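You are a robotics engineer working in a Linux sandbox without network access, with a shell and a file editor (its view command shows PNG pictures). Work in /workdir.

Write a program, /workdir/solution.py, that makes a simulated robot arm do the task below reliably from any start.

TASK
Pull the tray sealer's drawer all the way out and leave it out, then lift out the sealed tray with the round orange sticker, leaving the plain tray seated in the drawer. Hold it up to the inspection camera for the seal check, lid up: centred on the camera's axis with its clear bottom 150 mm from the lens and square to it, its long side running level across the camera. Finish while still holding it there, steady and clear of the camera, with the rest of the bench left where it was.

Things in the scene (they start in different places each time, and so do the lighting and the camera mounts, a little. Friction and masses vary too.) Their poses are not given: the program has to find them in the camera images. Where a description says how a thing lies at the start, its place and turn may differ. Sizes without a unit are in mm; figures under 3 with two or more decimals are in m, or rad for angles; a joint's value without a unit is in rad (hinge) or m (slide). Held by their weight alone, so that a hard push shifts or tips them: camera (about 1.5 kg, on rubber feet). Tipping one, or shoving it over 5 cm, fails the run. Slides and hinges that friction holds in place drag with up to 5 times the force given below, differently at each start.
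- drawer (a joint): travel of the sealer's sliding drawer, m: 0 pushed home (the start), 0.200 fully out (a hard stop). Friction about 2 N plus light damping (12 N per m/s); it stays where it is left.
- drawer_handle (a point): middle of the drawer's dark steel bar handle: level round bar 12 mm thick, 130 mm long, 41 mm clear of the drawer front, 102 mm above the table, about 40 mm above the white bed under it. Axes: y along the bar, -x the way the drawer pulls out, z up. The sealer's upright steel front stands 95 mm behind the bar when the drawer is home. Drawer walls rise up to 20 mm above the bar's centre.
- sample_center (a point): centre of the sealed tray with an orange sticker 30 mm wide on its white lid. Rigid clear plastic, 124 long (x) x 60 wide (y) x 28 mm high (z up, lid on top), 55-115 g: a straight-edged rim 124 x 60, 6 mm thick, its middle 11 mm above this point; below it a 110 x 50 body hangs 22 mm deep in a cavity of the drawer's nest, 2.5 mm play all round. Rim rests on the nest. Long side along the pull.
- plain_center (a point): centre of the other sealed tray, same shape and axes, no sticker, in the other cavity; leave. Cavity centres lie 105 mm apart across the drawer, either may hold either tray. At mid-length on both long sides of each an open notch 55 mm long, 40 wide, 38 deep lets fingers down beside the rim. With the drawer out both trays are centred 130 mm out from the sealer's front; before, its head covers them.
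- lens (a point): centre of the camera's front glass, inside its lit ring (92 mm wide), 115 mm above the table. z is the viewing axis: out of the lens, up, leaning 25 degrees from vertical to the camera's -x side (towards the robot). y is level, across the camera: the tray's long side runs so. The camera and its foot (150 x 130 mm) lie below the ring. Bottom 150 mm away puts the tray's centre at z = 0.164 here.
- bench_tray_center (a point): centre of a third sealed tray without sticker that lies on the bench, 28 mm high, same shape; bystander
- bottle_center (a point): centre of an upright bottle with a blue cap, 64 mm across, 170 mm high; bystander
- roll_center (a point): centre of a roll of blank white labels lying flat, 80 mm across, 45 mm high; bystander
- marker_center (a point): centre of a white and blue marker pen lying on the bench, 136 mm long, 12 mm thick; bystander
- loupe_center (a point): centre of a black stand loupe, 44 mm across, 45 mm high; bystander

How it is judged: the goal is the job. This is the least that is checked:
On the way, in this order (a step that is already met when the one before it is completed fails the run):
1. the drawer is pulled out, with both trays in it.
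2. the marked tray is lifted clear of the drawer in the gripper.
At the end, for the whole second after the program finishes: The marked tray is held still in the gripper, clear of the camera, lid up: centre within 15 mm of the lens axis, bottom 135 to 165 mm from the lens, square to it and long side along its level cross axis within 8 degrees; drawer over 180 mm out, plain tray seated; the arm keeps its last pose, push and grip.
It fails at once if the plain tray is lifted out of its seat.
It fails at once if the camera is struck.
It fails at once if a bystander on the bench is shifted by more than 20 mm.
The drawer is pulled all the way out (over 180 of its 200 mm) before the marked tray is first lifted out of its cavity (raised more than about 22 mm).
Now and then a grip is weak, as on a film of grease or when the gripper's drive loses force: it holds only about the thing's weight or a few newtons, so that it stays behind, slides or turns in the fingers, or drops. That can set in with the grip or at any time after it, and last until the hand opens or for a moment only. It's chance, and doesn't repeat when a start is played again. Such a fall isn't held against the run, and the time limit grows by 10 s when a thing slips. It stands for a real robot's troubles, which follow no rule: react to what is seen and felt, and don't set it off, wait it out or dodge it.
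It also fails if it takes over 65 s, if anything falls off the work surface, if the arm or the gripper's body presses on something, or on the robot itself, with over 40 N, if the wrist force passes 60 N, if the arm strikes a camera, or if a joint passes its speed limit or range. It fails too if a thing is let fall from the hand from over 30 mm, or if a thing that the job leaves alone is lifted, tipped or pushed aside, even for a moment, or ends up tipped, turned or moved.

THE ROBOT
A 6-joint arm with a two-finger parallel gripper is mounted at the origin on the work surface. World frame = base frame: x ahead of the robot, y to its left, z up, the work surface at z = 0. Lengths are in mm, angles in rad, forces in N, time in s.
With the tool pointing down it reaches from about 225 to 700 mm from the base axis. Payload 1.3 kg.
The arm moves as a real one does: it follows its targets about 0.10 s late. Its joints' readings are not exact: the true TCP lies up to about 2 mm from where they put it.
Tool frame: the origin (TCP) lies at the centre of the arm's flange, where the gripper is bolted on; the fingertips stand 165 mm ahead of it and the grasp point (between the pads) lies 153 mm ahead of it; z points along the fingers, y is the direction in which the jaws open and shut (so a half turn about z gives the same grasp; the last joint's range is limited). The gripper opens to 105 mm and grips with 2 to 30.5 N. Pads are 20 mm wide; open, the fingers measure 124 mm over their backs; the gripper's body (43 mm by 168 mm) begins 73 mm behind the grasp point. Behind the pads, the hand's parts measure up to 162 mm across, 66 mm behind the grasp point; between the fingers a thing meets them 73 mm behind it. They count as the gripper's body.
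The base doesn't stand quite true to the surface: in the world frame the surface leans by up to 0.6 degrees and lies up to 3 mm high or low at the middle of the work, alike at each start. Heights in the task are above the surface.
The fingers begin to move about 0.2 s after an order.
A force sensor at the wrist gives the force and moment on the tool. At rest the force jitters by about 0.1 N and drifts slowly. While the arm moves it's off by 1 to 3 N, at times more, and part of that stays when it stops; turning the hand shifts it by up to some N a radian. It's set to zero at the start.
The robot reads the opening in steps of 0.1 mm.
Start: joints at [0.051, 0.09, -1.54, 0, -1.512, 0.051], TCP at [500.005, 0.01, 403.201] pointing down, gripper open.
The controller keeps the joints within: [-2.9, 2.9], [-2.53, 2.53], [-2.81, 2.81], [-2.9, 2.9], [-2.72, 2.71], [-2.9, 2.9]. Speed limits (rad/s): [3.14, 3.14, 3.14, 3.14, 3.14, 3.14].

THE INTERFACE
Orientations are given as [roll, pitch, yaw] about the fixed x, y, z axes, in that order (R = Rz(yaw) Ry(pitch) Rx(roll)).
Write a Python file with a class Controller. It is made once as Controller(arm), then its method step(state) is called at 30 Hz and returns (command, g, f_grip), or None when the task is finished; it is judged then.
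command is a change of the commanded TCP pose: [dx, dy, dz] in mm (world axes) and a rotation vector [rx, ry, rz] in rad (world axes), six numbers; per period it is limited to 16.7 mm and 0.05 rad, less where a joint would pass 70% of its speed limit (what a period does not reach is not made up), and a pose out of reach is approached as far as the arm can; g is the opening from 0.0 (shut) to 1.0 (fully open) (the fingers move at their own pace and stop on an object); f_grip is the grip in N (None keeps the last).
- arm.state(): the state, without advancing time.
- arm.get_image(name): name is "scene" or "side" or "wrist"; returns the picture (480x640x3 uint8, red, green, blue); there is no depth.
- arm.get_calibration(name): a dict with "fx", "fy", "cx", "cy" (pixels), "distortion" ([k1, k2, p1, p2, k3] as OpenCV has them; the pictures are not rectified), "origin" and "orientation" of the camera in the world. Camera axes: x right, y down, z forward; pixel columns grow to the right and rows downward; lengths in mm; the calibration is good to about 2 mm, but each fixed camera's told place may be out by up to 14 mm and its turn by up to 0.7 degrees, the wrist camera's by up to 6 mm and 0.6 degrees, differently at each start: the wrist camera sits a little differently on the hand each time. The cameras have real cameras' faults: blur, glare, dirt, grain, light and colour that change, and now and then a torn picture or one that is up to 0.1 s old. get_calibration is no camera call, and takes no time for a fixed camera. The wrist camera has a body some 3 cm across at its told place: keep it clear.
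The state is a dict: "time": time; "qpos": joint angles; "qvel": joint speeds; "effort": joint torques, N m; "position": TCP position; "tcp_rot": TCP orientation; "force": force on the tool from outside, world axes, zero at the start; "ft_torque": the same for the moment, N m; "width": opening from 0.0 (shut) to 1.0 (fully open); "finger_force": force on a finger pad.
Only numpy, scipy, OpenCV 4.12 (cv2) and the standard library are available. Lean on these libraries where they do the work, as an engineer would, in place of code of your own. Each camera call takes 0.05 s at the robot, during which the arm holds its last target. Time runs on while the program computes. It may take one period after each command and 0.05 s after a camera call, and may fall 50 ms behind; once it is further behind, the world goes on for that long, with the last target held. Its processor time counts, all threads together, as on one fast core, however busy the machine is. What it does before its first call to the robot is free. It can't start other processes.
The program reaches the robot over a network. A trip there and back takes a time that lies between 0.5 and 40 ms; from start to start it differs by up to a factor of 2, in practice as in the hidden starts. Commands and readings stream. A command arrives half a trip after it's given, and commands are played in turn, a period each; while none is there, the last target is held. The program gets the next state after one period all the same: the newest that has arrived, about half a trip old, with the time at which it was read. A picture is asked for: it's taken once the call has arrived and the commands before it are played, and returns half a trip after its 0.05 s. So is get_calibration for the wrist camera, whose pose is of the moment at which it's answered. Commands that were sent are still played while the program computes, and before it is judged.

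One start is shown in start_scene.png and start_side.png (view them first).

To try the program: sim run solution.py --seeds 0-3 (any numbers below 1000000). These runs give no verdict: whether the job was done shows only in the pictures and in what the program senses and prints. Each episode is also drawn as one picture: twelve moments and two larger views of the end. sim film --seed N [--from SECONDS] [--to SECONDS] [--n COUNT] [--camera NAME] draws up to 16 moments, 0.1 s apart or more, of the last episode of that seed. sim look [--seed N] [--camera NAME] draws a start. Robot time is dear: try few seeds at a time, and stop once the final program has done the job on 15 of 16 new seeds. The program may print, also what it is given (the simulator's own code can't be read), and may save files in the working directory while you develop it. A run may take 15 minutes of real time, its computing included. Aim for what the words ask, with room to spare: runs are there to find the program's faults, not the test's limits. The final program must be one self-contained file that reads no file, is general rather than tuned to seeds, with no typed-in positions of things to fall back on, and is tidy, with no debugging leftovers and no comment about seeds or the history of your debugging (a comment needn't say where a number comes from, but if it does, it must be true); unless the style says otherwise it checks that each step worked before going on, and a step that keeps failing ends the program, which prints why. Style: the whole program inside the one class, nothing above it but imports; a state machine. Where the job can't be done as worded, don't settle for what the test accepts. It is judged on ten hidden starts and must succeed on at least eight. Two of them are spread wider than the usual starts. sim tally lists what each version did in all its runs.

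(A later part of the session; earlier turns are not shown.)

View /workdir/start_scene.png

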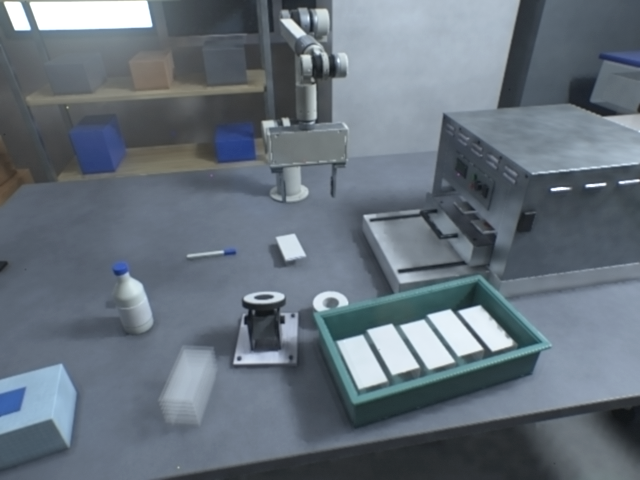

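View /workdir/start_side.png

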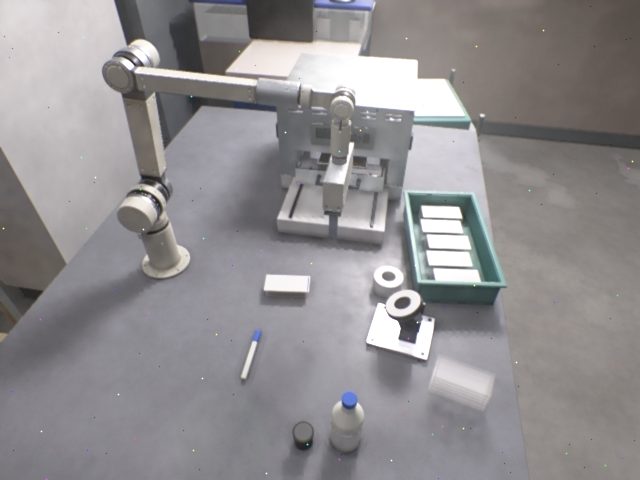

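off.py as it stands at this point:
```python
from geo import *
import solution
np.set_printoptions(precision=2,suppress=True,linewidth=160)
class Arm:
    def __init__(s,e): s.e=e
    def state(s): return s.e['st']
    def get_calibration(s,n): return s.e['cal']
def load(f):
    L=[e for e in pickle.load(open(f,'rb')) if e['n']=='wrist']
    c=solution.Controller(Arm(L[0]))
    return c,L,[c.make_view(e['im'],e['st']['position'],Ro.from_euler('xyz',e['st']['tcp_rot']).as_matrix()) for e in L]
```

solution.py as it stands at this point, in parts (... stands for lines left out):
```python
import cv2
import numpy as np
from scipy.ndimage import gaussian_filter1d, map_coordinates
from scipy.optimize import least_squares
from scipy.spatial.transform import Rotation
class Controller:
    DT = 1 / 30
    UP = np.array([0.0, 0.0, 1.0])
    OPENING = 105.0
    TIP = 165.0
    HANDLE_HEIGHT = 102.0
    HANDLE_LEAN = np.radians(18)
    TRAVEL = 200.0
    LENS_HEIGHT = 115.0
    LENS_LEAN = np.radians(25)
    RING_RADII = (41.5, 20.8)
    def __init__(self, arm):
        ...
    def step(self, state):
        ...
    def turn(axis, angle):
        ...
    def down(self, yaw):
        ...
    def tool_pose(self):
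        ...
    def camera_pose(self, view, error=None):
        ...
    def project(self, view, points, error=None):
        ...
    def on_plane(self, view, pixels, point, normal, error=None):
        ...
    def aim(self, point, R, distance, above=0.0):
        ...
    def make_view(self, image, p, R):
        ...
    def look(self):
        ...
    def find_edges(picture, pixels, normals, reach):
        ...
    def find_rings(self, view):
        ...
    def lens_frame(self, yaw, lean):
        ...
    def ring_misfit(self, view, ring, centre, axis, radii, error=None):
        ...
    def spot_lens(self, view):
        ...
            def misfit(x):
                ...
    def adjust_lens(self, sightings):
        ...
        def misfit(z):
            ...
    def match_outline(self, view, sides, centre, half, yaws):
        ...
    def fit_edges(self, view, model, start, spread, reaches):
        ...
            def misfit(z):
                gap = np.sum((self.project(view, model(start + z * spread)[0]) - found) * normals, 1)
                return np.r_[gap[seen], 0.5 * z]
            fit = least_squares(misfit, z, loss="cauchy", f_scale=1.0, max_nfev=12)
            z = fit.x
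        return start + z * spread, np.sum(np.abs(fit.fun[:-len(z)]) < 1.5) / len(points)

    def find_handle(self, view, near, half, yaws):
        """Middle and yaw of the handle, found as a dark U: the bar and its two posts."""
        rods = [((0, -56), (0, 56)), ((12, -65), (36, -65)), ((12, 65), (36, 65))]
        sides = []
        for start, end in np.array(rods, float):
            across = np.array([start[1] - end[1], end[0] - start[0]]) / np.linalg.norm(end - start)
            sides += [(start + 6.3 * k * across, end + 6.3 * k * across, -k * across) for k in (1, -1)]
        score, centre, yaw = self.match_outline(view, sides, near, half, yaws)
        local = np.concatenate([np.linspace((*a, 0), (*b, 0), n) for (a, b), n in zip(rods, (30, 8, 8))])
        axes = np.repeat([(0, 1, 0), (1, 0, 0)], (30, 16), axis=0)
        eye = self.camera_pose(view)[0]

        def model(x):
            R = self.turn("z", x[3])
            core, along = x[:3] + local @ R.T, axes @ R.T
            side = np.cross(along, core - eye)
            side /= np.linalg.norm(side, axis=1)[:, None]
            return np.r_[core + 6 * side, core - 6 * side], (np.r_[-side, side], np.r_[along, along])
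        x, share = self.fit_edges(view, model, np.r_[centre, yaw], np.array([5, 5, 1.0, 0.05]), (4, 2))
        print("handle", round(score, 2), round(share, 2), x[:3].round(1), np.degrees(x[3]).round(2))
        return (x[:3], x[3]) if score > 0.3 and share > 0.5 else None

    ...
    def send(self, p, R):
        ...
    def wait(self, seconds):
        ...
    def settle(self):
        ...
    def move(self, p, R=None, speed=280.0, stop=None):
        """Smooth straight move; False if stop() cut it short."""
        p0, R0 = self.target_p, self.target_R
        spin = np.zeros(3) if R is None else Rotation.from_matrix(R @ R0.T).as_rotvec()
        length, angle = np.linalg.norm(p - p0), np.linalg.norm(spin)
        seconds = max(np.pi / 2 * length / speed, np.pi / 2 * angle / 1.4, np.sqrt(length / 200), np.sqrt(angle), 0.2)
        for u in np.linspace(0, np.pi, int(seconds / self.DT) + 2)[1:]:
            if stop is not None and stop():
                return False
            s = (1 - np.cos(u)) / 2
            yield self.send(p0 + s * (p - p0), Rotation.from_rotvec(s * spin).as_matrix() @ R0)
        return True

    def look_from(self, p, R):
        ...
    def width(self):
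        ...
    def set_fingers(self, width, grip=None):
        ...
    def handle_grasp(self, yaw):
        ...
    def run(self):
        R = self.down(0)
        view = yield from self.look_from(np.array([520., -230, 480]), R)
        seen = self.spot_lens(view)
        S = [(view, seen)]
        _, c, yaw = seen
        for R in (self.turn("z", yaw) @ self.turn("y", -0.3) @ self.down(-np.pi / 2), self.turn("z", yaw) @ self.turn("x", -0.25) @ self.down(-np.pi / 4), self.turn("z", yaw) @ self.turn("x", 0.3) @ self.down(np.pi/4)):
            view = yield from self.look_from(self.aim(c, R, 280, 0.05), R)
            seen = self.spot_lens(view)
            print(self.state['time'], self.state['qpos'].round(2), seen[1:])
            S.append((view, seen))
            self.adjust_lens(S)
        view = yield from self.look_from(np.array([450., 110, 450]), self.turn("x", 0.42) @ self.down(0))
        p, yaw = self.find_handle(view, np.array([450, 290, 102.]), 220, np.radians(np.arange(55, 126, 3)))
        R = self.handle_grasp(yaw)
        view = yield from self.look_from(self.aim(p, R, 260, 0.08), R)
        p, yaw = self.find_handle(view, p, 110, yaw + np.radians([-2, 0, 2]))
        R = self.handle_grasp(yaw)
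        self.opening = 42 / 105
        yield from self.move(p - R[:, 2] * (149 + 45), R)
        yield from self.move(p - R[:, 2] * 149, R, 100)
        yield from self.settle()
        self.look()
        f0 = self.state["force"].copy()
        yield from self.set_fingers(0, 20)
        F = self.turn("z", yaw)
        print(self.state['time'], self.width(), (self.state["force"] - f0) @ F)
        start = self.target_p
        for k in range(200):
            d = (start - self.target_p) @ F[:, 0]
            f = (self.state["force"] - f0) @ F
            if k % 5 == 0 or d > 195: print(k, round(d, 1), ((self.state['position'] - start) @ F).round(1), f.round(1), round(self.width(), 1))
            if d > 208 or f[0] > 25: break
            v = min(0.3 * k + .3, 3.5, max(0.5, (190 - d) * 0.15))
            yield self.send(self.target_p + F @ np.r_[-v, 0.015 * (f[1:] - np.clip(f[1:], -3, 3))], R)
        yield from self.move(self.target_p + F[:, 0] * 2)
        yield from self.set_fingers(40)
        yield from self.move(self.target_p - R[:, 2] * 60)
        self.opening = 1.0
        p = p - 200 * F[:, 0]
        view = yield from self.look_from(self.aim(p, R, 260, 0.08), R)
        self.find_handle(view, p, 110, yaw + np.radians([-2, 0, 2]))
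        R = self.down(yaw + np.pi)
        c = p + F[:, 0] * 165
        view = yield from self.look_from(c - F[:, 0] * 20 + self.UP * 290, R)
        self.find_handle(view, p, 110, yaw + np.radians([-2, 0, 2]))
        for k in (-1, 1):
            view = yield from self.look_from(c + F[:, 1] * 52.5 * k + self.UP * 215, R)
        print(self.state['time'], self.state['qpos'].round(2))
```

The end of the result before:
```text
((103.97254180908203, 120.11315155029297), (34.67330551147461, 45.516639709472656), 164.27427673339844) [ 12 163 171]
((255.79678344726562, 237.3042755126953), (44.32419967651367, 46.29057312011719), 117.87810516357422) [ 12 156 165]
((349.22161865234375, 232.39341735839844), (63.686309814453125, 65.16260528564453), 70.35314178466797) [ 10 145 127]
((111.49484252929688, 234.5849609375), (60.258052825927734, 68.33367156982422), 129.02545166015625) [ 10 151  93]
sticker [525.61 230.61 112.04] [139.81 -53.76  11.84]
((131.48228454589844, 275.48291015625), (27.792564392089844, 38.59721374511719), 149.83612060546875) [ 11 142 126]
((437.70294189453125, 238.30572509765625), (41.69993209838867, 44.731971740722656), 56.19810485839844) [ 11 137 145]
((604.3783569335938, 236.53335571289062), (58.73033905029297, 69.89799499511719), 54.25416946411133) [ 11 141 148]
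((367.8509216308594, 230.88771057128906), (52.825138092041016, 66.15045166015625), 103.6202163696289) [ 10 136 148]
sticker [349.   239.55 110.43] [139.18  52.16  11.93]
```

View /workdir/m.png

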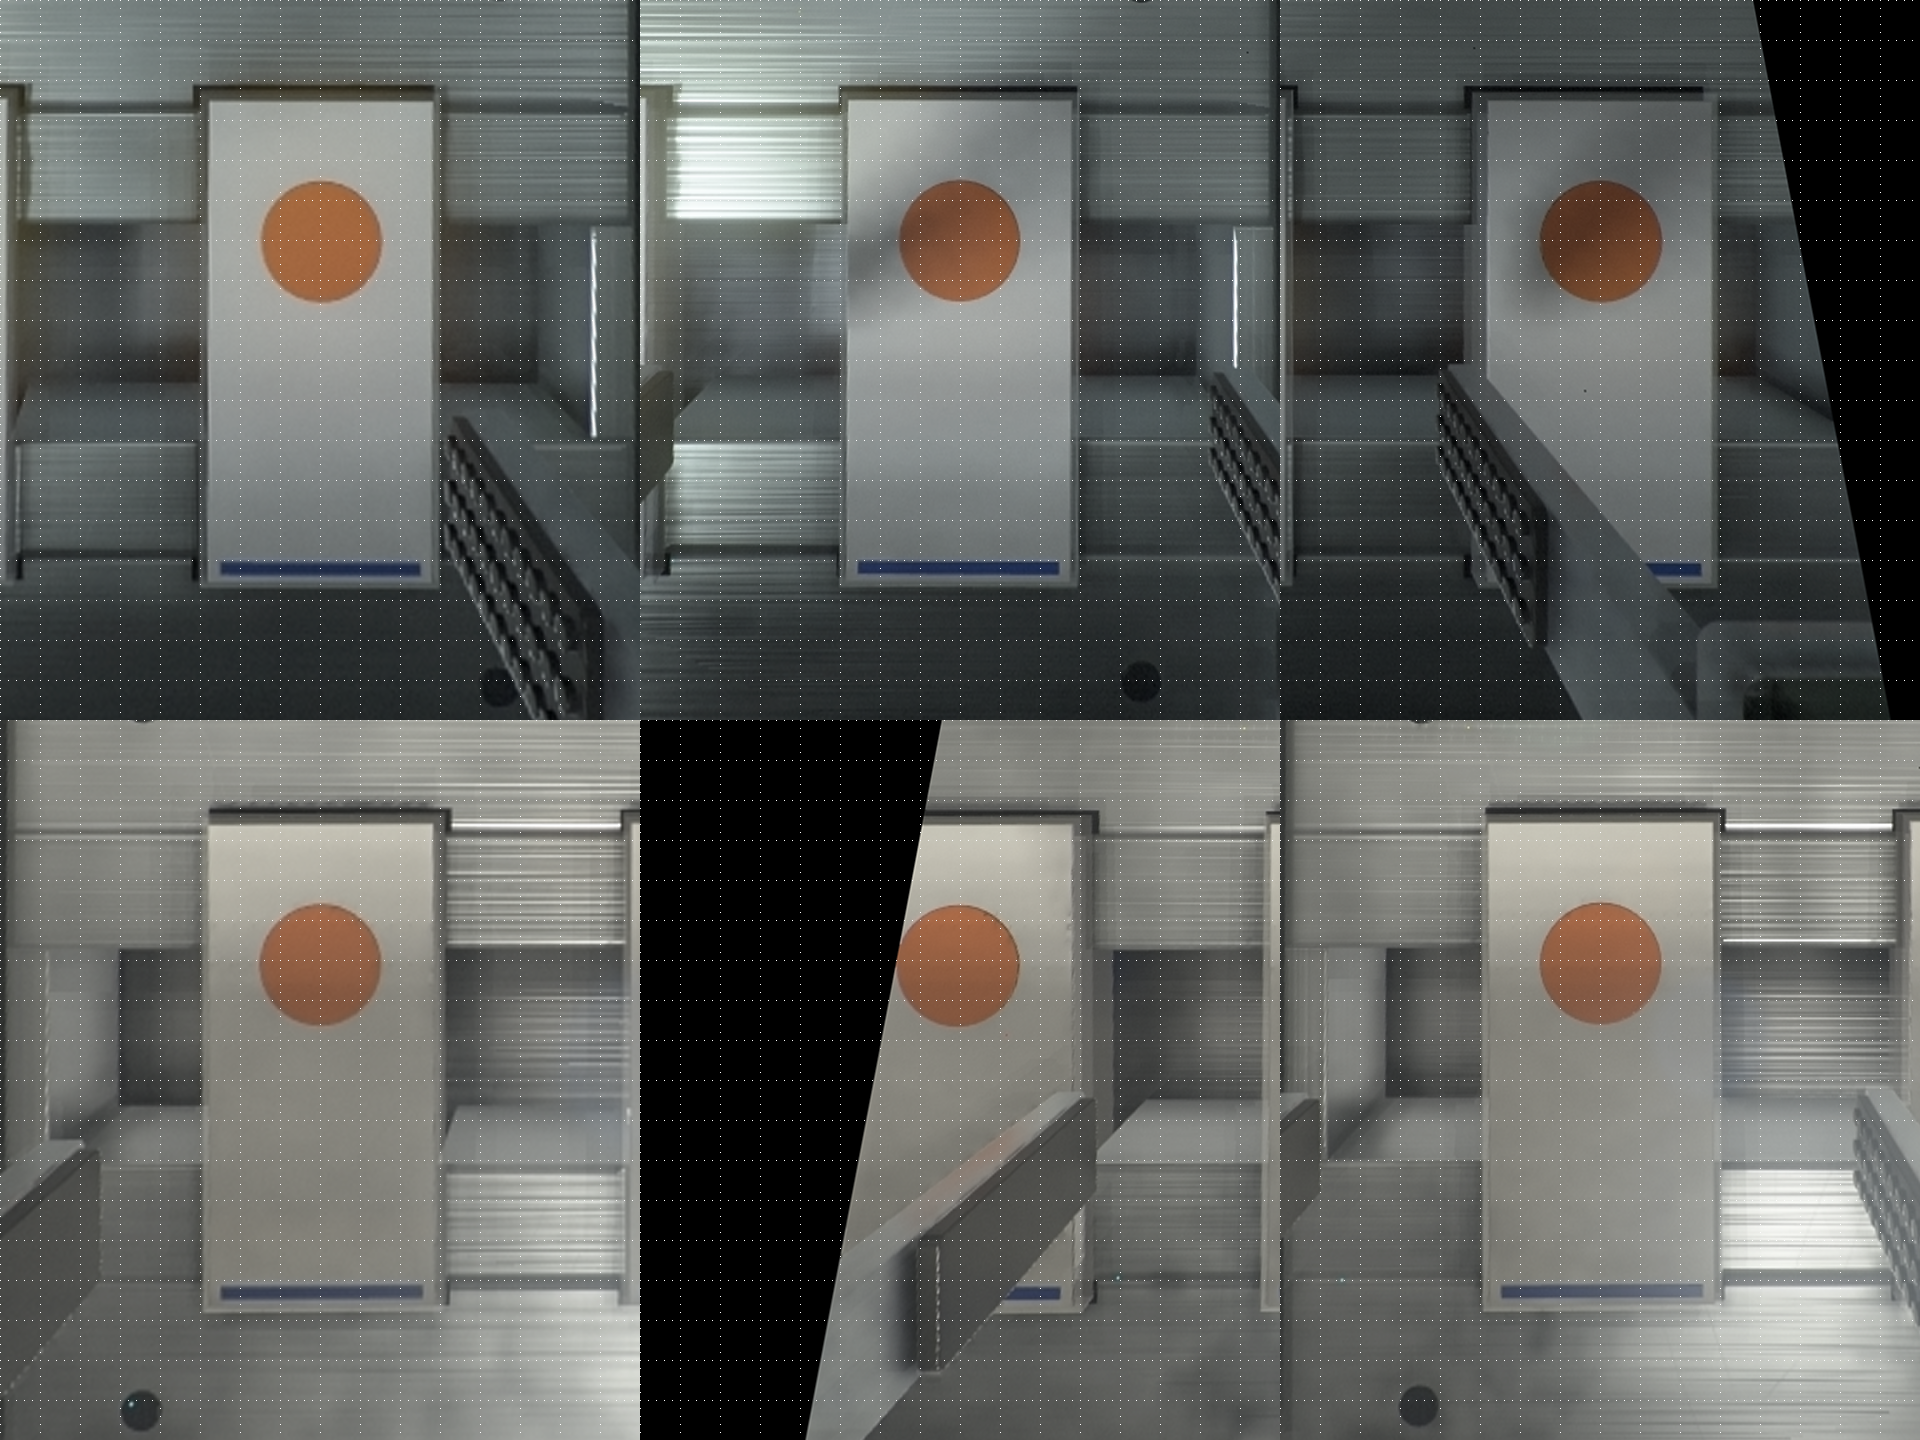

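```bash
cd /workdir; cat > solution.py <<'E'
import cv2
import numpy as np
from scipy.ndimage import gaussian_filter1d, map_coordinates
from scipy.optimize import least_squares
from scipy.spatial.transform import Rotation


class Controller:
    """Opens the sealer's drawer and holds the marked tray up to the inspection camera.

    A state machine: each state is a generator that yields one command per period
    and returns the next state's name. Everything is located with the wrist camera.
    Lengths are in mm. A pose is a pair (position, rotation matrix). A tray's pose
    is that of the middle of its lid: z out of the lid, x away from the sticker.
    """

    DT = 1 / 30
    UP = np.array([0.0, 0.0, 1.0])
    MAX_VISITS = 5                    # to any one state

    # Hand
    OPENING = 105.0
    FINGERTIP = 165.0
    TRAVEL_HEIGHT = 430.0             # of the TCP: the fingers pass well over the bottle

    # Sealer
    HANDLE_HEIGHT = 102.0
    BAR_THICKNESS = 12.0
    HANDLE_LEAN = np.radians(18)      # keeps the hand's body off the sealer's front
    HANDLE_GRIP = 20.0
    STROKE = 200.0
    SEAT = np.array([165.0, 52.5, 12.0])    # a seated lid, from the handle; y has either sign

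    # Tray
    TRAY_WIDTH = 60.0
    TRAY_HEIGHT = 28.0
    TRAY_GRIP = 25.0
    FILM = (60.4, 28.3)               # half length and half width of the white lid
    STICKER_X, STICKER_RADIUS = -25.0, 15.0
    STRIPE_X = 57.0                   # blue stripe printed across the lid

    # Inspection camera
    LENS_HEIGHT = 115.0
    LENS_LEAN = np.radians(25)
    RING_RADII = (41.5, 20.8)         # of the ring's lit face
    STANDOFF = 150.0

    def __init__(self, arm):
        cv2.setNumThreads(1)
        self.arm = arm
        self.state = arm.state()
        self.target_p, self.target_R = self.tool_pose()
        self.opening, self.grip = self.OPENING, self.HANDLE_GRIP

        cal = arm.get_calibration("wrist")
        self.K = np.array([[cal["fx"], 0, cal["cx"]], [0, cal["fy"], cal["cy"]], [0, 0, 1]])
        self.distortion = np.asarray(cal["distortion"], float)
        camera = (np.asarray(cal["origin"]), Rotation.from_euler("xyz", cal["orientation"]).as_matrix())
        self.mount = self.relative(self.tool_pose(), camera)
        self.mount_error = np.zeros(6)

        self.lens = None              # pose of the lens
        self.home = None              # middle of the handle with the drawer home
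        self.drawer_yaw = None        # direction in which the drawer is pushed home
        self.pulled = 0.0             # how far out the drawer is
        self.tray = None              # pose of the marked tray where it last rested
        self.in_seat = True           # whether that is its cavity
        self.held = None              # pose of the marked tray in the tool frame
        self.rest_force = np.zeros(3)

        self.visits = {}
        self.activity = None
        self.enter("find_lens")

    # ------------------------------------------------------------ state machine

    def step(self, state):
        self.state = state
        while self.activity is not None:
            try:
                return next(self.activity)
            except StopIteration as end:
                self.enter(end.value)
        return None

    def enter(self, name):
        self.visits[name] = self.visits.get(name, 0) + 1
        if self.visits[name] > self.MAX_VISITS:
            name = self.fail(f"{name} was tried {self.MAX_VISITS} times", "stopped")
        self.report(name)
        self.activity = None if name in ("done", "stopped") else getattr(self, "state_" + name)()

    def report(self, text):
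        print(f"{self.state['time']:5.1f} s  {text}")

    def fail(self, reason, next_state):
        self.report(f"problem: {reason}")
        return next_state

    def attempt(self, name):
        """Number of earlier visits to a state."""
        return self.visits[name] - 1

    def state_find_lens(self):
        """Find the lit ring, then view it from several sides, which also calibrates the wrist camera."""
        for x, y in ((510, -230), (420, -330), (560, -100), (400, -150), (520, -370)):
            view = yield from self.look_from(np.array([x, y, 480.0]), self.down(0))
            seen = self.spot_lens(view)
            if seen:
                break
        else:
            return self.fail("the inspection camera is not in sight", "stopped")
        sightings = [(view, seen)]
        centre = seen[1]
        facing = self.turn("z", np.arctan2(centre[1], centre[0]))
        for twist, pitch, roll in ((1.0, -0.2, 0.3), (-0.3, -0.05, -0.3), (-1.4, -0.35, 0.0)):
            R = facing @ self.turn("y", pitch) @ self.turn("x", roll) @ self.down(twist)
            view = yield from self.look_from(self.aim(centre, R, 285), R)
            seen = self.spot_lens(view) or self.spot_lens(self.look())
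            if seen and np.linalg.norm(seen[1] - centre) < 30:
                sightings.append((view, seen))
        if len(sightings) < 3 or not self.adjust_lens(sightings):
            return self.fail("the views of the lit ring do not agree", "find_lens")
        return "find_handle"

    def state_find_handle(self):
        x, y = ((450, 100), (380, 70), (520, 70), (450, 20), (450, 130))[self.attempt("find_handle")]
        R = self.turn("x", 0.42) @ self.down(0)
        view = yield from self.look_from(np.array([x, y, 450.0]), R)
        middle = self.on_plane(view, [self.K[:2, 2]], self.HANDLE_HEIGHT * self.UP, self.UP)[0]
        found = self.find_handle(view, middle, 200, np.radians(np.arange(45, 136, 3)))
        if not found:
            return self.fail("the handle is not in sight", "find_handle")
        rough, self.drawer_yaw = found
        R = self.handle_grasp()
        view = yield from self.look_from(self.aim(rough, R, 260), R)
        found = self.find_handle(view, rough, 30, self.drawer_yaw + np.radians([-2, 0, 2]))
        if not found or np.linalg.norm(found[0] - rough) > 12:
            return self.fail("a closer look does not confirm the handle", "find_handle")
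        self.home, self.drawer_yaw = found
        return "grip_handle"

    def state_grip_handle(self):
        R = self.handle_grasp()
        grasp = self.handle_position() - R[:, 2] * (self.FINGERTIP - 17)
        self.opening = 42.0
        yield from self.go(grasp - 45 * R[:, 2], R)
        yield from self.set_fingers(self.opening)
        if (yield from self.approach(grasp, R)):
            yield from self.set_fingers(0, self.HANDLE_GRIP)
            if abs(self.width() - self.BAR_THICKNESS) < 3:
                return "pull"
        yield from self.let_go(42.0, 55)
        return self.fail("the bar is not between the fingers", "check_drawer")

    def state_pull(self):
        """Draw the handle to the hard stop, yielding to sideways force."""
        axes = self.turn("z", self.drawer_yaw)
        start, pulled_before = self.state["position"], self.pulled
        commanded, speed, drag = self.pulled, 0.0, []
        problem = "no hard stop was felt"
        while commanded < self.STROKE + 18:
            force = self.contact_force() @ axes
            gap = self.width() - self.BAR_THICKNESS
            if gap > -4:
                self.pulled = pulled_before + (start - self.state["position"]) @ axes[:, 0] - max(gap, 0) / 2
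            if abs(gap) > 4:
                problem = "the bar slipped in the fingers"
                break
            if self.pulled > self.STROKE - 8 and force[0] > (np.median(drag[-20:]) if drag else 10) + 6:
                problem = None
                break
            if np.linalg.norm(force) > 30:
                problem = "the drawer is stuck"
                break
            if self.pulled < self.STROKE - 4:
                drag.append(force[0])
            speed = min(speed + 9, 105, max(18, 4.5 * (self.STROKE - 6 - commanded)))
            commanded += speed * self.DT
            give = 0.02 * (force[1:] - np.clip(force[1:], -3, 3))
            yield self.send(self.target_p + axes @ np.r_[-speed * self.DT, give], self.target_R)
        yield from self.move(np.array(self.state["position"]), self.target_R)
        self.pulled = float(np.clip(self.pulled, 0, self.STROKE))
        yield from self.let_go(42.0, 55)
        return self.fail(problem, "check_drawer") if problem else "find_tray"

    def state_check_drawer(self):
        """After a failed grip or pull: see where the handle is before taking it again."""
        R = self.handle_grasp()
        self.opening = self.OPENING
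        view = yield from self.look_from(self.aim(self.handle_position(), R, 260), R)
        found = self.find_handle(view, self.handle_position(), 80, [self.drawer_yaw])
        if found:
            offset = (self.home - found[0]) @ self.turn("z", self.drawer_yaw)
            if abs(offset[1]) < 6 and abs(offset[2]) < 6:
                self.pulled = float(np.clip(offset[0], 0, self.STROKE))
        return "grip_handle"

    def state_find_tray(self):
        """Look into the open drawer; where the trays lie also shows how far out it is."""
        axes = self.turn("z", self.drawer_yaw)
        middle = self.handle_position() + axes @ (self.SEAT * (1, 0, 1))
        R = self.down(self.drawer_yaw + np.pi)
        self.opening = self.OPENING
        yaws = self.drawer_yaw + np.array([0, np.pi])
        for shift in ((-25, 15, 290), (-45, -10, 270), (-25, 40, 310)):
            view = yield from self.look_from(middle + axes @ shift, R)
            tray = self.find_tray(view, yaws)
            if tray:
                break
        else:
            return self.fail("no marked tray is seen in the drawer", "check_drawer")
        offset = (tray[0] - self.home) @ axes
        self.pulled = min(self.SEAT[0] - offset[0], self.STROKE)
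        if self.pulled < self.STROKE - 9:
            return self.fail(f"the drawer is only {self.pulled:.0f} mm out", "grip_handle")
        self.tray = tray
        return "grip_tray"

    def state_grip_tray(self):
        """Take a close look at the tray, then grip its rim across the middle."""
        p, R = self.tray_grasp()
        self.opening = self.OPENING
        view = yield from self.look_from(p - 85 * R[:, 2], R)
        tray = self.fit_tray(view, self.tray, (4, 4, 4, 0.03, 0.03, 0.04))
        if tray is None:
            return self.fail("a closer look does not confirm the tray", "search_tray")
        self.tray = tray
        self.in_seat = self.is_seated(tray)
        p, R = self.tray_grasp()
        self.opening = 82.0
        yield from self.go(p - 45 * R[:, 2], R)
        if (yield from self.approach(p, R)):
            yield from self.set_fingers(0, self.TRAY_GRIP)
            if self.holding():
                self.held = self.relative(self.tool_pose(), self.tray)
                self.held = self.see_held_tray() or self.held
                return "lift"
        yield from self.let_go(82.0, 60)
        return self.fail("the rim is not between the fingers", "search_tray")

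    def state_lift(self):
        """Raise the tray straight up in two stages, checking after each that it keeps its place in the hand."""
        gripped = self.held
        for rise in (14, 50):
            yield from self.move(self.target_p + rise * self.UP, self.target_R, 100, self.dropped)
            yield from self.settle()
            if self.dropped():
                return self.fail("the tray did not stay in the hand", "search_tray")
            seen = self.see_held_tray()
            self.held = seen or self.held
            if seen is None or self.differs(seen, gripped, 3.0, 4.0) or self.grip_is_weak():
                return self.fail("the grip on the tray is not firm", "put_back")
        return "present"

    def state_present(self):
        p, R = self.inspection_pose()
        clear = np.r_[self.target_p[:2], max(self.target_p[2], p[2] - 60)]
        if np.linalg.norm(self.target_p[:2] - self.lens[0][:2]) < 250:
            clear[2] = p[2]
        for goal in ((clear, self.target_R), (p, R)):
            if not (yield from self.move(*goal, 250, self.dropped)):
                return self.fail("the tray fell on the way", "search_tray")
        return "inspect"

    def state_inspect(self):
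        """Trim the pose until the tray is seen to stay on the lens's axis."""
        for _ in range(6):
            yield from self.settle()
            if self.dropped():
                return self.fail("the tray fell at the camera", "search_tray")
            before, seen = self.held, self.see_held_tray()
            if seen is None:
                continue
            self.held = seen
            if self.grip_is_weak() or seen[0][2] > self.FINGERTIP - 10 or -seen[1][2, 2] < np.cos(0.4):
                break
            p, R = self.inspection_pose()
            if self.differs((p, R), self.tool_pose(), 2.5, 1.5):
                now_p, now_R = self.tool_pose()
                yield from self.move(self.target_p + p - now_p, R @ now_R.T @ self.target_R, 100, self.dropped)
            elif not self.differs(seen, before, 1.5, 1.5):
                return "done"
        return self.fail("the tray does not stay put in the hand", "put_back")

    def state_put_back(self):
        """Set the tray down where it was taken from, to grip it afresh."""
        p, R = self.tool_for(self.tray, self.held)
        if np.linalg.norm(p[:2] - self.target_p[:2]) > 30:
            for height in (max(self.target_p[2], p[2] + 120), p[2] + 45):
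                if not (yield from self.move(np.r_[p[:2], height], R, 250, self.dropped)):
                    return self.fail("the tray fell on the way back", "search_tray")
            yield from self.settle()
            self.held = self.see_held_tray() or self.held
            p, R = self.tool_for(self.tray, self.held)
        yield from self.go(np.r_[p[:2], self.target_p[2]], R)
        yield from self.approach(p, R, 60)
        yield from self.let_go(82.0, 60)
        return "search_tray"

    def state_search_tray(self):
        """Look for the tray under the hand, then around there and where it last rested."""
        p, R = self.tool_pose()
        here = (p + R[:, 2] * (self.FINGERTIP - 20))[:2]
        yield from self.move(self.target_p + 25 * self.UP, self.target_R)
        self.opening = self.OPENING
        yield from self.move(np.r_[self.target_p[:2], max(self.target_p[2], 380)], self.target_R)
        R = self.down(self.drawer_yaw + np.pi)
        yaws = np.radians(np.arange(0, 360, 3))
        inward = -self.turn("z", self.drawer_yaw)[:2, 0]
        spots = [here + shift for shift in (20 * inward, (-110, 0), (60, 0), 150 * inward)] + [self.tray[0][:2] + 40 * inward]
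        for spot in spots:
            view = yield from self.look_from(np.r_[spot, self.TRAVEL_HEIGHT], R)
            tray = self.find_tray(view, yaws)
            if tray:
                self.tray, self.in_seat = tray, self.is_seated(tray)
                return "grip_tray"
        return self.fail("the marked tray is nowhere to be seen with its lid up", "stopped")

    # ------------------------------------------------------------ task geometry

    def handle_position(self):
        return self.home - self.pulled * self.turn("z", self.drawer_yaw)[:, 0]

    def handle_grasp(self):
        return self.turn("z", self.drawer_yaw) @ self.turn("y", -self.HANDLE_LEAN) @ self.down(-np.pi / 2)

    def is_seated(self, tray):
        offset = (tray[0] - self.handle_position()) @ self.turn("z", self.drawer_yaw)
        offset[1] = abs(offset[1])
        return np.abs(offset - self.SEAT).max() < 7 and tray[1][2, 2] > 0.99

    def tray_grasp(self):
        """Tool pose for gripping the tray, with the wrist camera over the sticker if the last joint allows."""
        p, R = self.tray
        yaw = np.arctan2(-R[1, 0], -R[0, 0])
        if self.in_seat:
            return p + self.UP * (self.FINGERTIP - 28), self.down(self.drawer_yaw + np.pi)
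        if abs(self.wrap(yaw - np.arctan2(p[1], p[0]))) > 2.7:
            R = R @ self.turn("z", np.pi)
        return p + R[:, 2] * (self.FINGERTIP - 20), R @ self.down(np.pi)

    def inspection_pose(self):
        """Tool pose that puts the held tray on the lens's axis."""
        p, R = self.lens
        lid = p + R[:, 2] * (self.STANDOFF + self.TRAY_HEIGHT)
        quarter = np.pi / 2 if self.held[1][0, 0] < 0 else -np.pi / 2
        return self.tool_for((lid, R @ self.turn("z", quarter)), self.held)

    def lens_frame(self, yaw, lean):
        return self.turn("z", yaw) @ self.turn("y", -lean)

    # ------------------------------------------------------------ poses

    @staticmethod
    def turn(axis, angle):
        return Rotation.from_euler(axis, angle).as_matrix()

    @staticmethod
    def wrap(angle):
        return (angle + np.pi) % (2 * np.pi) - np.pi

    def down(self, yaw):
        return self.turn("z", yaw) @ self.turn("x", np.pi)

    @staticmethod
    def relative(frame, pose):
        return frame[1].T @ (pose[0] - frame[0]), frame[1].T @ pose[1]

    @staticmethod
    def compose(frame, pose):
        return frame[0] + frame[1] @ pose[0], frame[1] @ pose[1]

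    @staticmethod
    def tool_for(pose, held):
        """Tool pose that gives a held thing the wanted pose."""
        R = pose[1] @ held[1].T
        return pose[0] - R @ held[0], R

    @staticmethod
    def differs(a, b, mm, degrees):
        return (np.linalg.norm(a[0] - b[0]) > mm
                or Rotation.from_matrix(a[1].T @ b[1]).magnitude() > np.radians(degrees))

    def swing_and_twist(self, p, R):
        """Split a tool orientation into a lean from straight down and a yaw that the last joint can reach."""
        swing = Rotation.align_vectors([R[:, 2]], [-self.UP])[0]
        x = swing.inv().apply(R[:, 0])
        bearing = np.arctan2(p[1], p[0])
        return np.r_[swing.as_rotvec(), bearing + self.wrap(np.arctan2(x[1], x[0]) - bearing)]

    # ------------------------------------------------------------ sensing and motion

    def tool_pose(self):
        return np.array(self.state["position"], float), Rotation.from_euler("xyz", self.state["tcp_rot"]).as_matrix()

    def width(self):
        return self.state["width"] * self.OPENING

    def contact_force(self):
        return self.state["force"] - self.rest_force

    def holding(self):
        return abs(self.width() - self.TRAY_WIDTH) < 4

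    def dropped(self):
        return self.width() < self.TRAY_WIDTH - 14

    def grip_is_weak(self):
        return self.state["finger_force"] < 0.4 * self.TRAY_GRIP

    def send(self, p, R):
        command = np.r_[p - self.target_p, Rotation.from_matrix(R @ self.target_R.T).as_rotvec()]
        self.target_p, self.target_R = p, R
        return command, self.opening / self.OPENING, self.grip

    def wait(self, seconds):
        for _ in range(round(seconds / self.DT)):
            yield self.send(self.target_p, self.target_R)

    def settle(self):
        """Wait until the arm is at rest, and has been for as long as a picture can be old."""
        yield from self.wait(0.2)
        for _ in range(20):
            if np.abs(self.state["qvel"]).max() < 0.015:
                break
            yield from self.wait(self.DT)
        yield from self.wait(0.1)
        if self.differs(self.tool_pose(), (self.target_p, self.target_R), 6.0, 1.5):
            self.target_p, self.target_R = self.tool_pose()     # the arm could not follow

    def move(self, p, R, speed=300.0, stop=None):
        """Smooth straight move; False if stop() cut it short."""
        p0, turn0 = self.target_p, self.swing_and_twist(self.target_p, self.target_R)
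        change = self.swing_and_twist(p, R) - turn0
        length, angle = np.linalg.norm(p - p0), np.linalg.norm(change)
        if length < 0.1 and angle < 0.001:
            return True
        seconds = max(np.pi / 2 * length / speed, np.pi / 2 * angle / 1.3, np.sqrt(length / 200), np.sqrt(angle), 0.2)
        for phase in np.linspace(0, np.pi, int(seconds / self.DT) + 2)[1:]:
            if stop is not None and stop():
                return False
            share = (1 - np.cos(phase)) / 2
            turn = turn0 + share * change
            yield self.send(p0 + share * (p - p0), Rotation.from_rotvec(turn[:3]).as_matrix() @ self.down(turn[3]))
        return True

    def go(self, p, R):
        yield from self.move(p, R)
        yield from self.settle()

    def approach(self, p, R, speed=80.0):
        """Slow move from rest that gives up on contact; True if it arrived freely."""
        self.rest_force = np.array(self.state["force"])

        def blocked():
            return np.linalg.norm(self.contact_force()) > 8

        if (yield from self.move(p, R, speed, blocked)):
            yield from self.wait(0.2)
            if not blocked():
                return True
        yield self.send(self.tool_pose()[0], self.target_R)
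        return False

    def set_fingers(self, width, grip=None):
        """Order an opening and wait until the fingers have reached it or come to a stop."""
        self.opening, self.grip = width, grip or self.grip
        for count in range(30):
            before = self.width()
            if abs(before - width) < 1:
                break
            yield from self.wait(0.1)
            if count >= 4 and abs(self.width() - before) < 0.15:
                break

    def let_go(self, width, distance):
        yield from self.set_fingers(width)
        yield from self.move(self.target_p - distance * self.target_R[:, 2], self.target_R)

    # ------------------------------------------------------------ wrist camera

    def look(self):
        return self.make_view(self.arm.get_image("wrist"), self.tool_pose())

    def look_from(self, p, R):
        yield from self.go(p, R)
        return self.look()

    @staticmethod
    def make_view(image, tool):
        """A picture as two layers, brightness and orange-against-blue, with the tool's pose."""
        colour = cv2.GaussianBlur(image.astype(np.float32), (0, 0), 0.8)
        grey = cv2.cvtColor(colour, cv2.COLOR_RGB2GRAY)
        orange = 300 * (colour[..., 0] - colour[..., 2]) / (3 * grey + 40)
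        return {"image": image, "grey": grey, "orange": orange - np.median(orange[::8, ::8]), "tool": tool}

    def camera_pose(self, view, error=None):
        error = self.mount_error if error is None else error
        mount = (self.mount[0] + error[:3], self.mount[1] @ Rotation.from_rotvec(error[3:]).as_matrix())
        return self.compose(view["tool"], mount)

    def aim(self, point, R, distance):
        """TCP position from which the wrist camera sees a point just above the middle of its picture."""
        return point - R @ (self.mount[0] + self.mount[1] @ (distance * np.array([0, -0.07, 1])))

    def project(self, view, points):
        origin, R = self.camera_pose(view)
        local = (points.reshape(-1, 3) - origin) @ R
        local /= np.maximum(local[:, 2:], 1.0)
        local[:, :2] = np.clip(local[:, :2], -0.9, 0.9)         # where the distortion model holds
        pixels = cv2.projectPoints(local, np.zeros(3), np.zeros(3), self.K, self.distortion)[0]
        return pixels.reshape(*points.shape[:-1], 2)

    def on_plane(self, view, pixels, point, normal, error=None):
        origin, R = self.camera_pose(view, error)
        xy = cv2.undistortPoints(np.array(pixels, float).reshape(-1, 1, 2), self.K, self.distortion)[:, 0]
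        rays = np.c_[xy, np.ones(len(xy))] @ R.T
        return origin + rays * ((point - origin) @ normal / (rays @ normal))[:, None]

    @staticmethod
    def sample(layer, pixels):
        return map_coordinates(layer, [pixels[..., 1], pixels[..., 0]], order=1, cval=np.nan)

    def find_edges(self, layer, pixels, normals, reach):
        """The steepest fall of a layer along each normal: its pixel and its slope."""
        steps = np.arange(-reach - 1, reach + 1.01, 0.5)
        profile = self.sample(layer, pixels[:, None] + normals[:, None] * steps[:, None])
        fall = np.nan_to_num(-2 * gaussian_filter1d(profile, 1.0, axis=1, order=1, mode="nearest"))
        best = np.argmax(fall[:, 1:-1], 1) + 1
        a, b, c = (fall[np.arange(len(best)), best + k] for k in (-1, 0, 1))
        shift = np.clip(0.5 * (c - a) / np.maximum(2 * b - a - c, 1e-6), -1, 1)
        return pixels + normals * (steps[best] + 0.5 * shift)[:, None], np.where((b >= a) & (b >= c), b, 0)

    def fit_edges(self, view, model, layers, spread, reaches):
        """Fit model(x) -> (edge points, tangents, directions in which the layer falls), starting at x = 0.

        layers names each point's layer and spread is the prior on x. Returns x and which points fit.
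        """
        z = np.zeros(len(spread))
        for reach in reaches:
            points, tangents, outward = model(z * spread)
            pixels = self.project(view, points)
            along = self.project(view, points + tangents) - pixels
            normals = along[:, ::-1] * (1, -1) / np.maximum(np.linalg.norm(along, axis=1), 1e-6)[:, None]
            normals *= np.sign(np.sum(normals * (self.project(view, points + outward) - pixels), 1))[:, None]
            found, slope = np.zeros_like(pixels), np.zeros(len(pixels))
            for name in set(layers):
                part = layers == name
                found[part], slope[part] = self.find_edges(view[name], pixels[part], normals[part], reach)
            seen = slope > 1.5

            def misfit(z):
                gap = np.sum((self.project(view, model(z * spread)[0]) - found) * normals, 1)
                return np.r_[gap * seen, 0.7 * z]

            fit = least_squares(misfit, z, loss="soft_l1", f_scale=0.5, max_nfev=8)
            z = fit.x
        return z * spread, seen & (np.abs(fit.fun[:len(seen)]) < 1.5)

    # ------------------------------------------------------------ seeing the lens

    def find_rings(self, view):
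        """Bright elliptical rings with a dark middle, each as [outer, inner] edge pixels."""
        angles = np.linspace(0, 2 * np.pi, 48, endpoint=False)
        circle = np.c_[np.cos(angles), np.sin(angles)]
        rings, centres = [], []
        for level in range(240, 60, -15):
            mask = (view["grey"] > level).astype(np.uint8)
            contours, tree = cv2.findContours(mask, cv2.RETR_CCOMP, cv2.CHAIN_APPROX_NONE)
            for hole, (_, _, _, parent) in zip(contours, tree[0] if contours else []):
                if parent < 0 or not 50 < len(hole) < 500:
                    continue
                pair = (contours[parent], hole)
                ellipses = [cv2.fitEllipse(contour) for contour in pair]
                areas = [np.pi / 4 * size[0] * size[1] for _, size, _ in ellipses]
                centre = np.array(ellipses[0][0])
                if (any(abs(cv2.contourArea(contour) - area) > 0.04 * area for contour, area in zip(pair, areas))
                        or not 0.15 * areas[0] < areas[1] < 0.4 * areas[0]
                        or np.linalg.norm(centre - ellipses[1][0]) > 0.08 * ellipses[0][1][1]
                        or any(np.linalg.norm(centre - other) < 15 for other in centres)):
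                    continue
                ring = []
                for (middle, size, angle), sign in zip(ellipses, (1, -1)):
                    spin = self.turn("z", np.radians(angle))[:2, :2]
                    normals = (circle / size) @ spin.T
                    normals *= sign / np.linalg.norm(normals, axis=1)[:, None]
                    pixels, slope = self.find_edges(view["grey"], middle + (circle * size / 2) @ spin.T, normals, 3)
                    ring.append(pixels[slope > 4])
                if min(map(len, ring)) > 36:
                    centres.append(centre)
                    rings.append(ring)
        return rings

    def ring_misfit(self, view, ring, centre, axis, radii, error=None):
        return np.concatenate([np.linalg.norm(self.on_plane(view, edge, centre, axis, error) - centre, axis=1) - radius
                               for edge, radius in zip(ring, radii)])

    def spot_lens(self, view):
        """The ring with the lit ring's size, lean and height, as (edges, centre, yaw), or None."""
        best, best_cost = None, 1.2
        for ring in self.find_rings(view):
            def misfit(x):
                return self.ring_misfit(view, ring, x[:3], self.lens_frame(x[3], self.LENS_LEAN)[:, 2], self.RING_RADII)

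            start = self.on_plane(view, ring[0], self.LENS_HEIGHT * self.UP, self.UP).mean(0)
            fit = least_squares(misfit, np.r_[start, np.arctan2(start[1], start[0]) / 2], max_nfev=20)
            cost = np.sqrt(np.mean(fit.fun ** 2))
            if cost < best_cost and abs(fit.x[2] - self.LENS_HEIGHT) < 25:
                best, best_cost = (ring, fit.x[:3], fit.x[3]), cost
        return best

    def adjust_lens(self, sightings):
        """Fit the lens's pose and the wrist camera's mounting error to all views; False if they disagree."""
        centre = np.mean([seen[1] for _, seen in sightings], axis=0)
        yaw = np.median([seen[2] for _, seen in sightings])
        prior = np.r_[centre[:2], self.LENS_HEIGHT, yaw, self.LENS_LEAN, self.RING_RADII, np.zeros(6)]
        spread = np.r_[50, 50, 2.0, 1.0, 0.008, 0.2, 0.2, [3.0] * 3, [0.005] * 3]
        count = len(prior)

        def misfit(z):
            x = prior + z[:count] * spread
            axis = self.lens_frame(x[3], x[4])[:, 2]
            arm_errors = 0.6 * z[count:].reshape(-1, 3)
            return np.concatenate([z] + [self.ring_misfit(view, seen[0], x[:3] + error, axis, x[5:7], x[7:]) / 0.4
                                         for (view, seen), error in zip(sightings, arm_errors)])

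        fit = least_squares(misfit, np.zeros(count + 3 * len(sightings)), loss="soft_l1", f_scale=2.0, max_nfev=15)
        if np.abs(fit.x).max() > 5 or np.median(np.abs(fit.fun)) > 1.5:
            return False
        x = prior + fit.x[:count] * spread
        self.lens, self.mount_error = (x[:3], self.lens_frame(x[3], x[4])), x[7:]
        return True

    # ------------------------------------------------------------ seeing the handle

    def find_handle(self, view, near, half, yaws):
        """Middle and yaw of the handle, a dark U of bar and posts, within half of near; or None."""
        core = np.r_[np.linspace((0, -56, 0), (0, 56, 0), 24),
                     np.linspace((12, -65, 0), (36, -65, 0), 6), np.linspace((12, 65, 0), (36, 65, 0), 6)]
        axes = np.repeat([(0, 1, 0), (1, 0, 0)], (24, 12), axis=0)
        core, axes = np.r_[core, core], np.r_[axes, -axes]      # each rod has two sides
        radius = self.BAR_THICKNESS / 2
        sides = np.cross(axes, self.UP)
        score, centre, yaw = self.match_outline(view, core + radius * sides, -sides, near, half, yaws)
        eye = self.camera_pose(view)[0]

        def model(x):
            R = self.turn("z", yaw + x[3])
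            points, tangents = centre + x[:3] + core @ R.T, axes @ R.T
            side = np.cross(tangents, eye - points)
            side /= np.linalg.norm(side, axis=1)[:, None]
            return points + radius * side, tangents, -side

        x, fits = self.fit_edges(view, model, np.full(len(core), "grey"), np.array([5, 5, 1.5, 0.05]), (4, 2))
        return (centre + x[:3], yaw + x[3]) if score > 0.45 and fits.mean() > 0.7 else None

    def match_outline(self, view, points, darkening, near, half, yaws):
        """Best (score, place, yaw) of a level outline within half of near, by the directions of its edges."""
        cell = 2.0
        margin, span = int(np.linalg.norm(points, axis=1).max() / cell) + 2, int(half / cell)
        axis = cell * np.arange(-span - margin, span + margin + 1)
        grid = near + np.dstack([*np.meshgrid(axis, axis), np.zeros((len(axis), len(axis)))])
        flat = cv2.GaussianBlur(np.log(self.sample(view["grey"], self.project(view, grid)) + 15), (3, 3), 0.7)
        fall = np.nan_to_num(np.array([cv2.Sobel(flat, cv2.CV_32F, *d, scale=-1 / 8) for d in ((1, 0), (0, 1))]))
        fall /= np.hypot(*fall) + 0.04
        size = 2 * span + 1
        best = (-1.0, None, None)
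        for yaw in yaws:
            R = self.turn("z", yaw)[:2]
            total = np.zeros((size, size), np.float32)
            for (i, j), (nx, ny) in zip(np.rint(points @ R.T / cell).astype(int) + margin, (darkening @ R.T).tolist()):
                total += nx * fall[0, j:j + size, i:i + size] + ny * fall[1, j:j + size, i:i + size]
            _, score, _, (i, j) = cv2.minMaxLoc(total / len(points))
            if score > best[0]:
                best = (score, grid[j + margin, i + margin], yaw)
        return best

    # ------------------------------------------------------------ seeing the tray

    def find_stickers(self, view, normal):
        """Centres of round orange patches, largest first, placed by their size in planes of the given normal."""
        red, green, blue = cv2.split(cv2.blur(view["image"], (3, 3)).astype(np.float32))
        reddish = red - green > 0.6 * (green - blue)
        eye = self.camera_pose(view)[0]
        centres = []
        for level in (40, 25, 60):
            mask = ((view["orange"] > level) & reddish).astype(np.uint8)
            mask = cv2.morphologyEx(mask, cv2.MORPH_OPEN, np.ones((3, 3), np.uint8))
            contours = cv2.findContours(mask, cv2.RETR_EXTERNAL, cv2.CHAIN_APPROX_NONE)[0]
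            for contour in sorted(contours, key=cv2.contourArea, reverse=True)[:3]:
                if cv2.contourArea(contour) < 250:
                    break
                outline = self.on_plane(view, contour, eye - 100 * normal, normal) - eye
                middle = (outline.max(0) + outline.min(0)) / 2
                radii = np.linalg.norm(outline - middle, axis=1)
                centre = eye + middle * self.STICKER_RADIUS / np.median(radii)
                if radii.std() < 0.15 * radii.mean() and all(np.linalg.norm(centre - c) > 15 for c in centres):
                    centres.append(centre)
        return centres

    def fit_tray(self, view, pose, spread):
        """Refine a tray's pose on the edges of its sticker, stripe and lid; None if they do not fit."""
        angles = np.linspace(0, 2 * np.pi, 40, endpoint=False)
        radial = np.c_[np.cos(angles), np.sin(angles), 0 * angles]
        a, b = self.FILM
        lines = [((self.STRIPE_X + 1.6 * k, -22), (self.STRIPE_X + 1.6 * k, 22), (-k, 0), 6, "orange") for k in (-1, 1)]
        lines += [((-a + 4, k * b), (a - 4, k * b), (0, k), 24, "grey") for k in (-1, 1)]
        lines += [((k * a, -b + 4), (k * a, b - 4), (k, 0), 10, "grey") for k in (-1, 1)]
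        points, outward, layers = [(self.STICKER_X, 0, 0) + self.STICKER_RADIUS * radial], [radial], ["orange"] * 40
        for start, end, normal, count, layer in lines:
            points.append(np.linspace((*start, 0), (*end, 0), count))
            outward.append(np.tile((*normal, 0), (count, 1)))
            layers += [layer] * count
        points, outward = np.concatenate(points), np.concatenate(outward)
        tangents = np.cross(self.UP, outward)

        def moved(x):
            return self.compose(pose, (x[:3], Rotation.from_rotvec(x[3:]).as_matrix()))

        def model(x):
            p, R = moved(x)
            return p + points @ R.T, tangents @ R.T, outward @ R.T

        x, fits = self.fit_edges(view, model, np.array(layers), np.array(spread), (10, 5, 3, 2))
        self.quality = (fits[:40].sum(), fits[40:52].sum(), fits[52:].sum())
        return moved(x) if fits[:40].sum() >= 20 and fits[40:].sum() >= 24 else None

    def find_tray(self, view, yaws):
        """Pose of the marked tray lying lid up, turned by about one of the yaws; or None."""
        stripe = np.linspace((0, -22, 0), (0, 22, 0), 12) + np.arange(-12, 12.1)[:, None, None] * (1, 0, 0)
        stripe[..., 0] += self.STRIPE_X - self.STICKER_X
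        frames = self.turn("z", yaws)
        for sticker in self.find_stickers(view, self.UP):
            places = sticker + np.einsum("kij,abj->kabi", frames, stripe)
            tint = np.nan_to_num(self.sample(view["orange"], self.project(view, places))).mean(2)
            R = frames[np.argmax(np.median(tint, 1) - tint.min(1))]
            tray = self.fit_tray(view, (sticker - self.STICKER_X * R[:, 0], R), (10, 10, 15, 0.1, 0.1, 0.1))
            if tray and -10 < tray[0][2] < 170:
                return tray
        return None

    def see_held_tray(self):
        """Pose of the gripped tray in the tool frame, or None. Between the pads it can slide and pitch."""
        for _ in range(2):
            view = self.look()
            tray = self.fit_held_tray(view)
            if tray:
                return self.relative(view["tool"], tray)
        return None

    def fit_held_tray(self, view):
        spread = (8, 1.5, 8, 0.015, 0.15, 0.015)
        p, R = self.compose(view["tool"], self.held)
        tray = self.fit_tray(view, (p, R), spread)
        for pitch in (0, 0.2, -0.2, 0.45, -0.45):
            if tray:
                break
            turned = R @ self.turn("y", pitch)
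            for sticker in self.find_stickers(view, turned[:, 2])[:1]:
                tray = self.fit_tray(view, (sticker - self.STICKER_X * turned[:, 0], turned), spread)
        return tray
E
sed -i "s/c.make_view(e\['im'\],e\['st'\]\['position'\],Ro.from_euler('xyz',e\['st'\]\['tcp_rot'\]).as_matrix())/c.make_view(e['im'],(e['st']['position'],Ro.from_euler('xyz',e['st']['tcp_rot']).as_matrix()))/" off.py
python3 - <<'E'
from off import *
import time
for f in sorted(glob.glob('d/r_*')):
    c,L,V=load(f)
    S=[(v,c.spot_lens(v)) for v in V[1:5]]
    print(c.adjust_lens(S),c.lens[0],c.mount_error)
    v,s=S[1];print(c.ring_misfit(v,s[0],s[1],c.lens_frame(s[2],c.LENS_LEAN)[:,2],c.RING_RADII))
    t=time.time();h=c.find_handle(V[5], np.array([450, 290, 102.]), 200, np.radians(np.arange(45, 136, 3)));print(h,time.time()-t)
    print(c.find_handle(V[6],h[0],30,[h[1]]))
    print(c.find_handle(V[8],h[0]-[0,200,0],80,[h[1]]))
    for v in V[-4:]:
      for yaws in (h[1]+np.array([0,np.pi]),np.radians(np.arange(0,360,3))):
        t=time.time();r=c.find_tray(v,yaws);print(r and (r[0],Ro.from_matrix(r[1]).as_euler('xyz',degrees=True)),getattr(c,'quality',0),round(time.time()-t,2))
E
```

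```text
  0.0 s  find_lens
True [ 608.81 -164.17  113.22] [1.12 3.56 1.22 0.   0.   0.  ]
[ 0.69  0.03 -0.59 -1.27 -1.91 -2.43 -2.99 -3.4  -3.82 -4.16 -4.43 -4.64 -4.79 -4.72 -4.61 -4.51 -4.25 -3.91 -3.52 -3.17 -2.66 -2.17 -1.65 -1.07 -0.5   0.1
  0.76  1.38  1.92  2.47  2.95  3.33  3.75  4.07  4.26  4.43  4.58  4.55  4.5   4.45  4.32  3.97  3.71  3.39  2.89  2.46  1.85  1.26  1.59  1.06  0.44 -0.21
 -0.83 -1.52 -2.06 -2.71 -3.23 -3.68 -4.12 -4.51 -4.83 -4.9  -4.93 -4.74 -4.52 -4.25 -3.85 -3.49 -2.93 -2.45 -1.87 -1.27 -0.68 -0.07  0.56  1.05  1.59  2.15
  2.65  2.95  3.36  3.75  3.99  4.19  4.47  4.53  4.6   4.61  4.46  4.46  4.27  3.81  3.54  3.23  2.68  2.22]
(array([466.16, 284.91, 100.47]), np.float64(1.6750278689369027)) 0.4256734848022461
(array([465.74, 284.89, 100.01]), np.float64(1.6763212263370786))
None
(array([522.32, 258.51, 109.33]), array([ 0.24, -0.56, 96.29])) (np.int64(40), np.int64(12), np.int64(65)) 0.07
(array([522.32, 258.51, 109.33]), array([ 0.24, -0.56, 96.29])) (np.int64(40), np.int64(12), np.int64(65)) 0.08
(array([523.35, 256.55, 109.68]), array([-0.23, -1.88, 96.3 ])) (np.int64(40), np.int64(12), np.int64(62)) 0.07
(array([523.35, 256.55, 109.68]), array([-0.23, -1.88, 96.3 ])) (np.int64(40), np.int64(12), np.int64(62)) 0.09
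(array([522.49, 255.95, 110.37]), array([ 0.17, -1.37, 96.27])) (np.int64(40), np.int64(7), np.int64(62)) 0.07
(array([522.49, 255.95, 110.37]), array([ 0.17, -1.37, 96.27])) (np.int64(40), np.int64(7), np.int64(62)) 0.09
(array([523.28, 256.02, 110.85]), array([-0.66, -0.43, 96.63])) (np.int64(40), np.int64(3), np.int64(46)) 0.08
(array([523.28, 256.02, 110.86]), array([-0.66, -0.43, 96.63])) (np.int64(40), np.int64(3), np.int64(46)) 0.09
  0.0 s  find_lens
True [ 479.28 -335.52  112.08] [ 1.91 -0.99  0.84  0.   -0.   -0.  ]
[-3.66 -3.5  -3.51 -3.23 -2.96 -2.69 -2.29 -1.8  -1.43 -0.96 -0.53 -0.14  0.39  0.69  1.1   1.61  1.89  2.12  2.39  2.69  2.85  2.96  3.07  3.13  3.11  3.03
  2.91  2.78  2.55  2.33  2.03  1.69  1.43  1.04  0.6   0.22 -0.18 -0.7  -1.1  -1.48 -1.9  -2.25 -2.68 -2.96 -3.17 -3.47 -3.55 -3.65 -2.96 -3.22 -3.27 -3.4
 -3.42 -3.38 -3.21 -3.01 -2.66 -2.34 -2.11 -1.72 -1.27 -0.87 -0.41  0.01  0.43  0.9   1.25  1.67  1.98  2.36  2.59  2.76  2.89  3.06  3.13  3.28  3.53  3.71
  3.92  0.74  0.13 -0.58 -1.27 -1.84 -2.26 -2.63]
(array([408.28, 294.71,  98.05]), np.float64(1.463001237089477)) 0.19327449798583984
(array([407.31, 294.48,  98.26]), np.float64(1.46300120407344))
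None
(array([353.61, 261.57, 113.12]), array([ 0.72,  0.81, 83.6 ])) (np.int64(40), np.int64(12), np.int64(54)) 0.08
(array([353.61, 261.57, 113.12]), array([ 0.72,  0.81, 83.6 ])) (np.int64(40), np.int64(12), np.int64(54)) 0.1
(array([351.61, 266.04, 109.26]), array([ 4.11, -1.4 , 83.74])) (np.int64(40), np.int64(8), np.int64(55)) 0.09
(array([351.61, 266.04, 109.27]), array([ 4.11, -1.4 , 83.74])) (np.int64(40), np.int64(8), np.int64(55)) 0.11
(array([350.19, 266.37, 108.57]), array([ 1.23,  0.5 , 84.24])) (np.int64(37), np.int64(2), np.int64(24)) 0.16
(array([350.81, 266.26, 109.59]), array([ 0.77, -0.69, 83.63])) (np.int64(38), np.int64(4), np.int64(27)) 0.19
(array([351.6 , 265.51, 110.05]), array([ 2.98, -1.22, 84.21])) (np.int64(40), np.int64(6), np.int64(55)) 0.09
(array([351.6 , 265.51, 110.05]), array([ 2.98, -1.22, 84.21])) (np.int64(40), np.int64(6), np.int64(55)) 0.1
```

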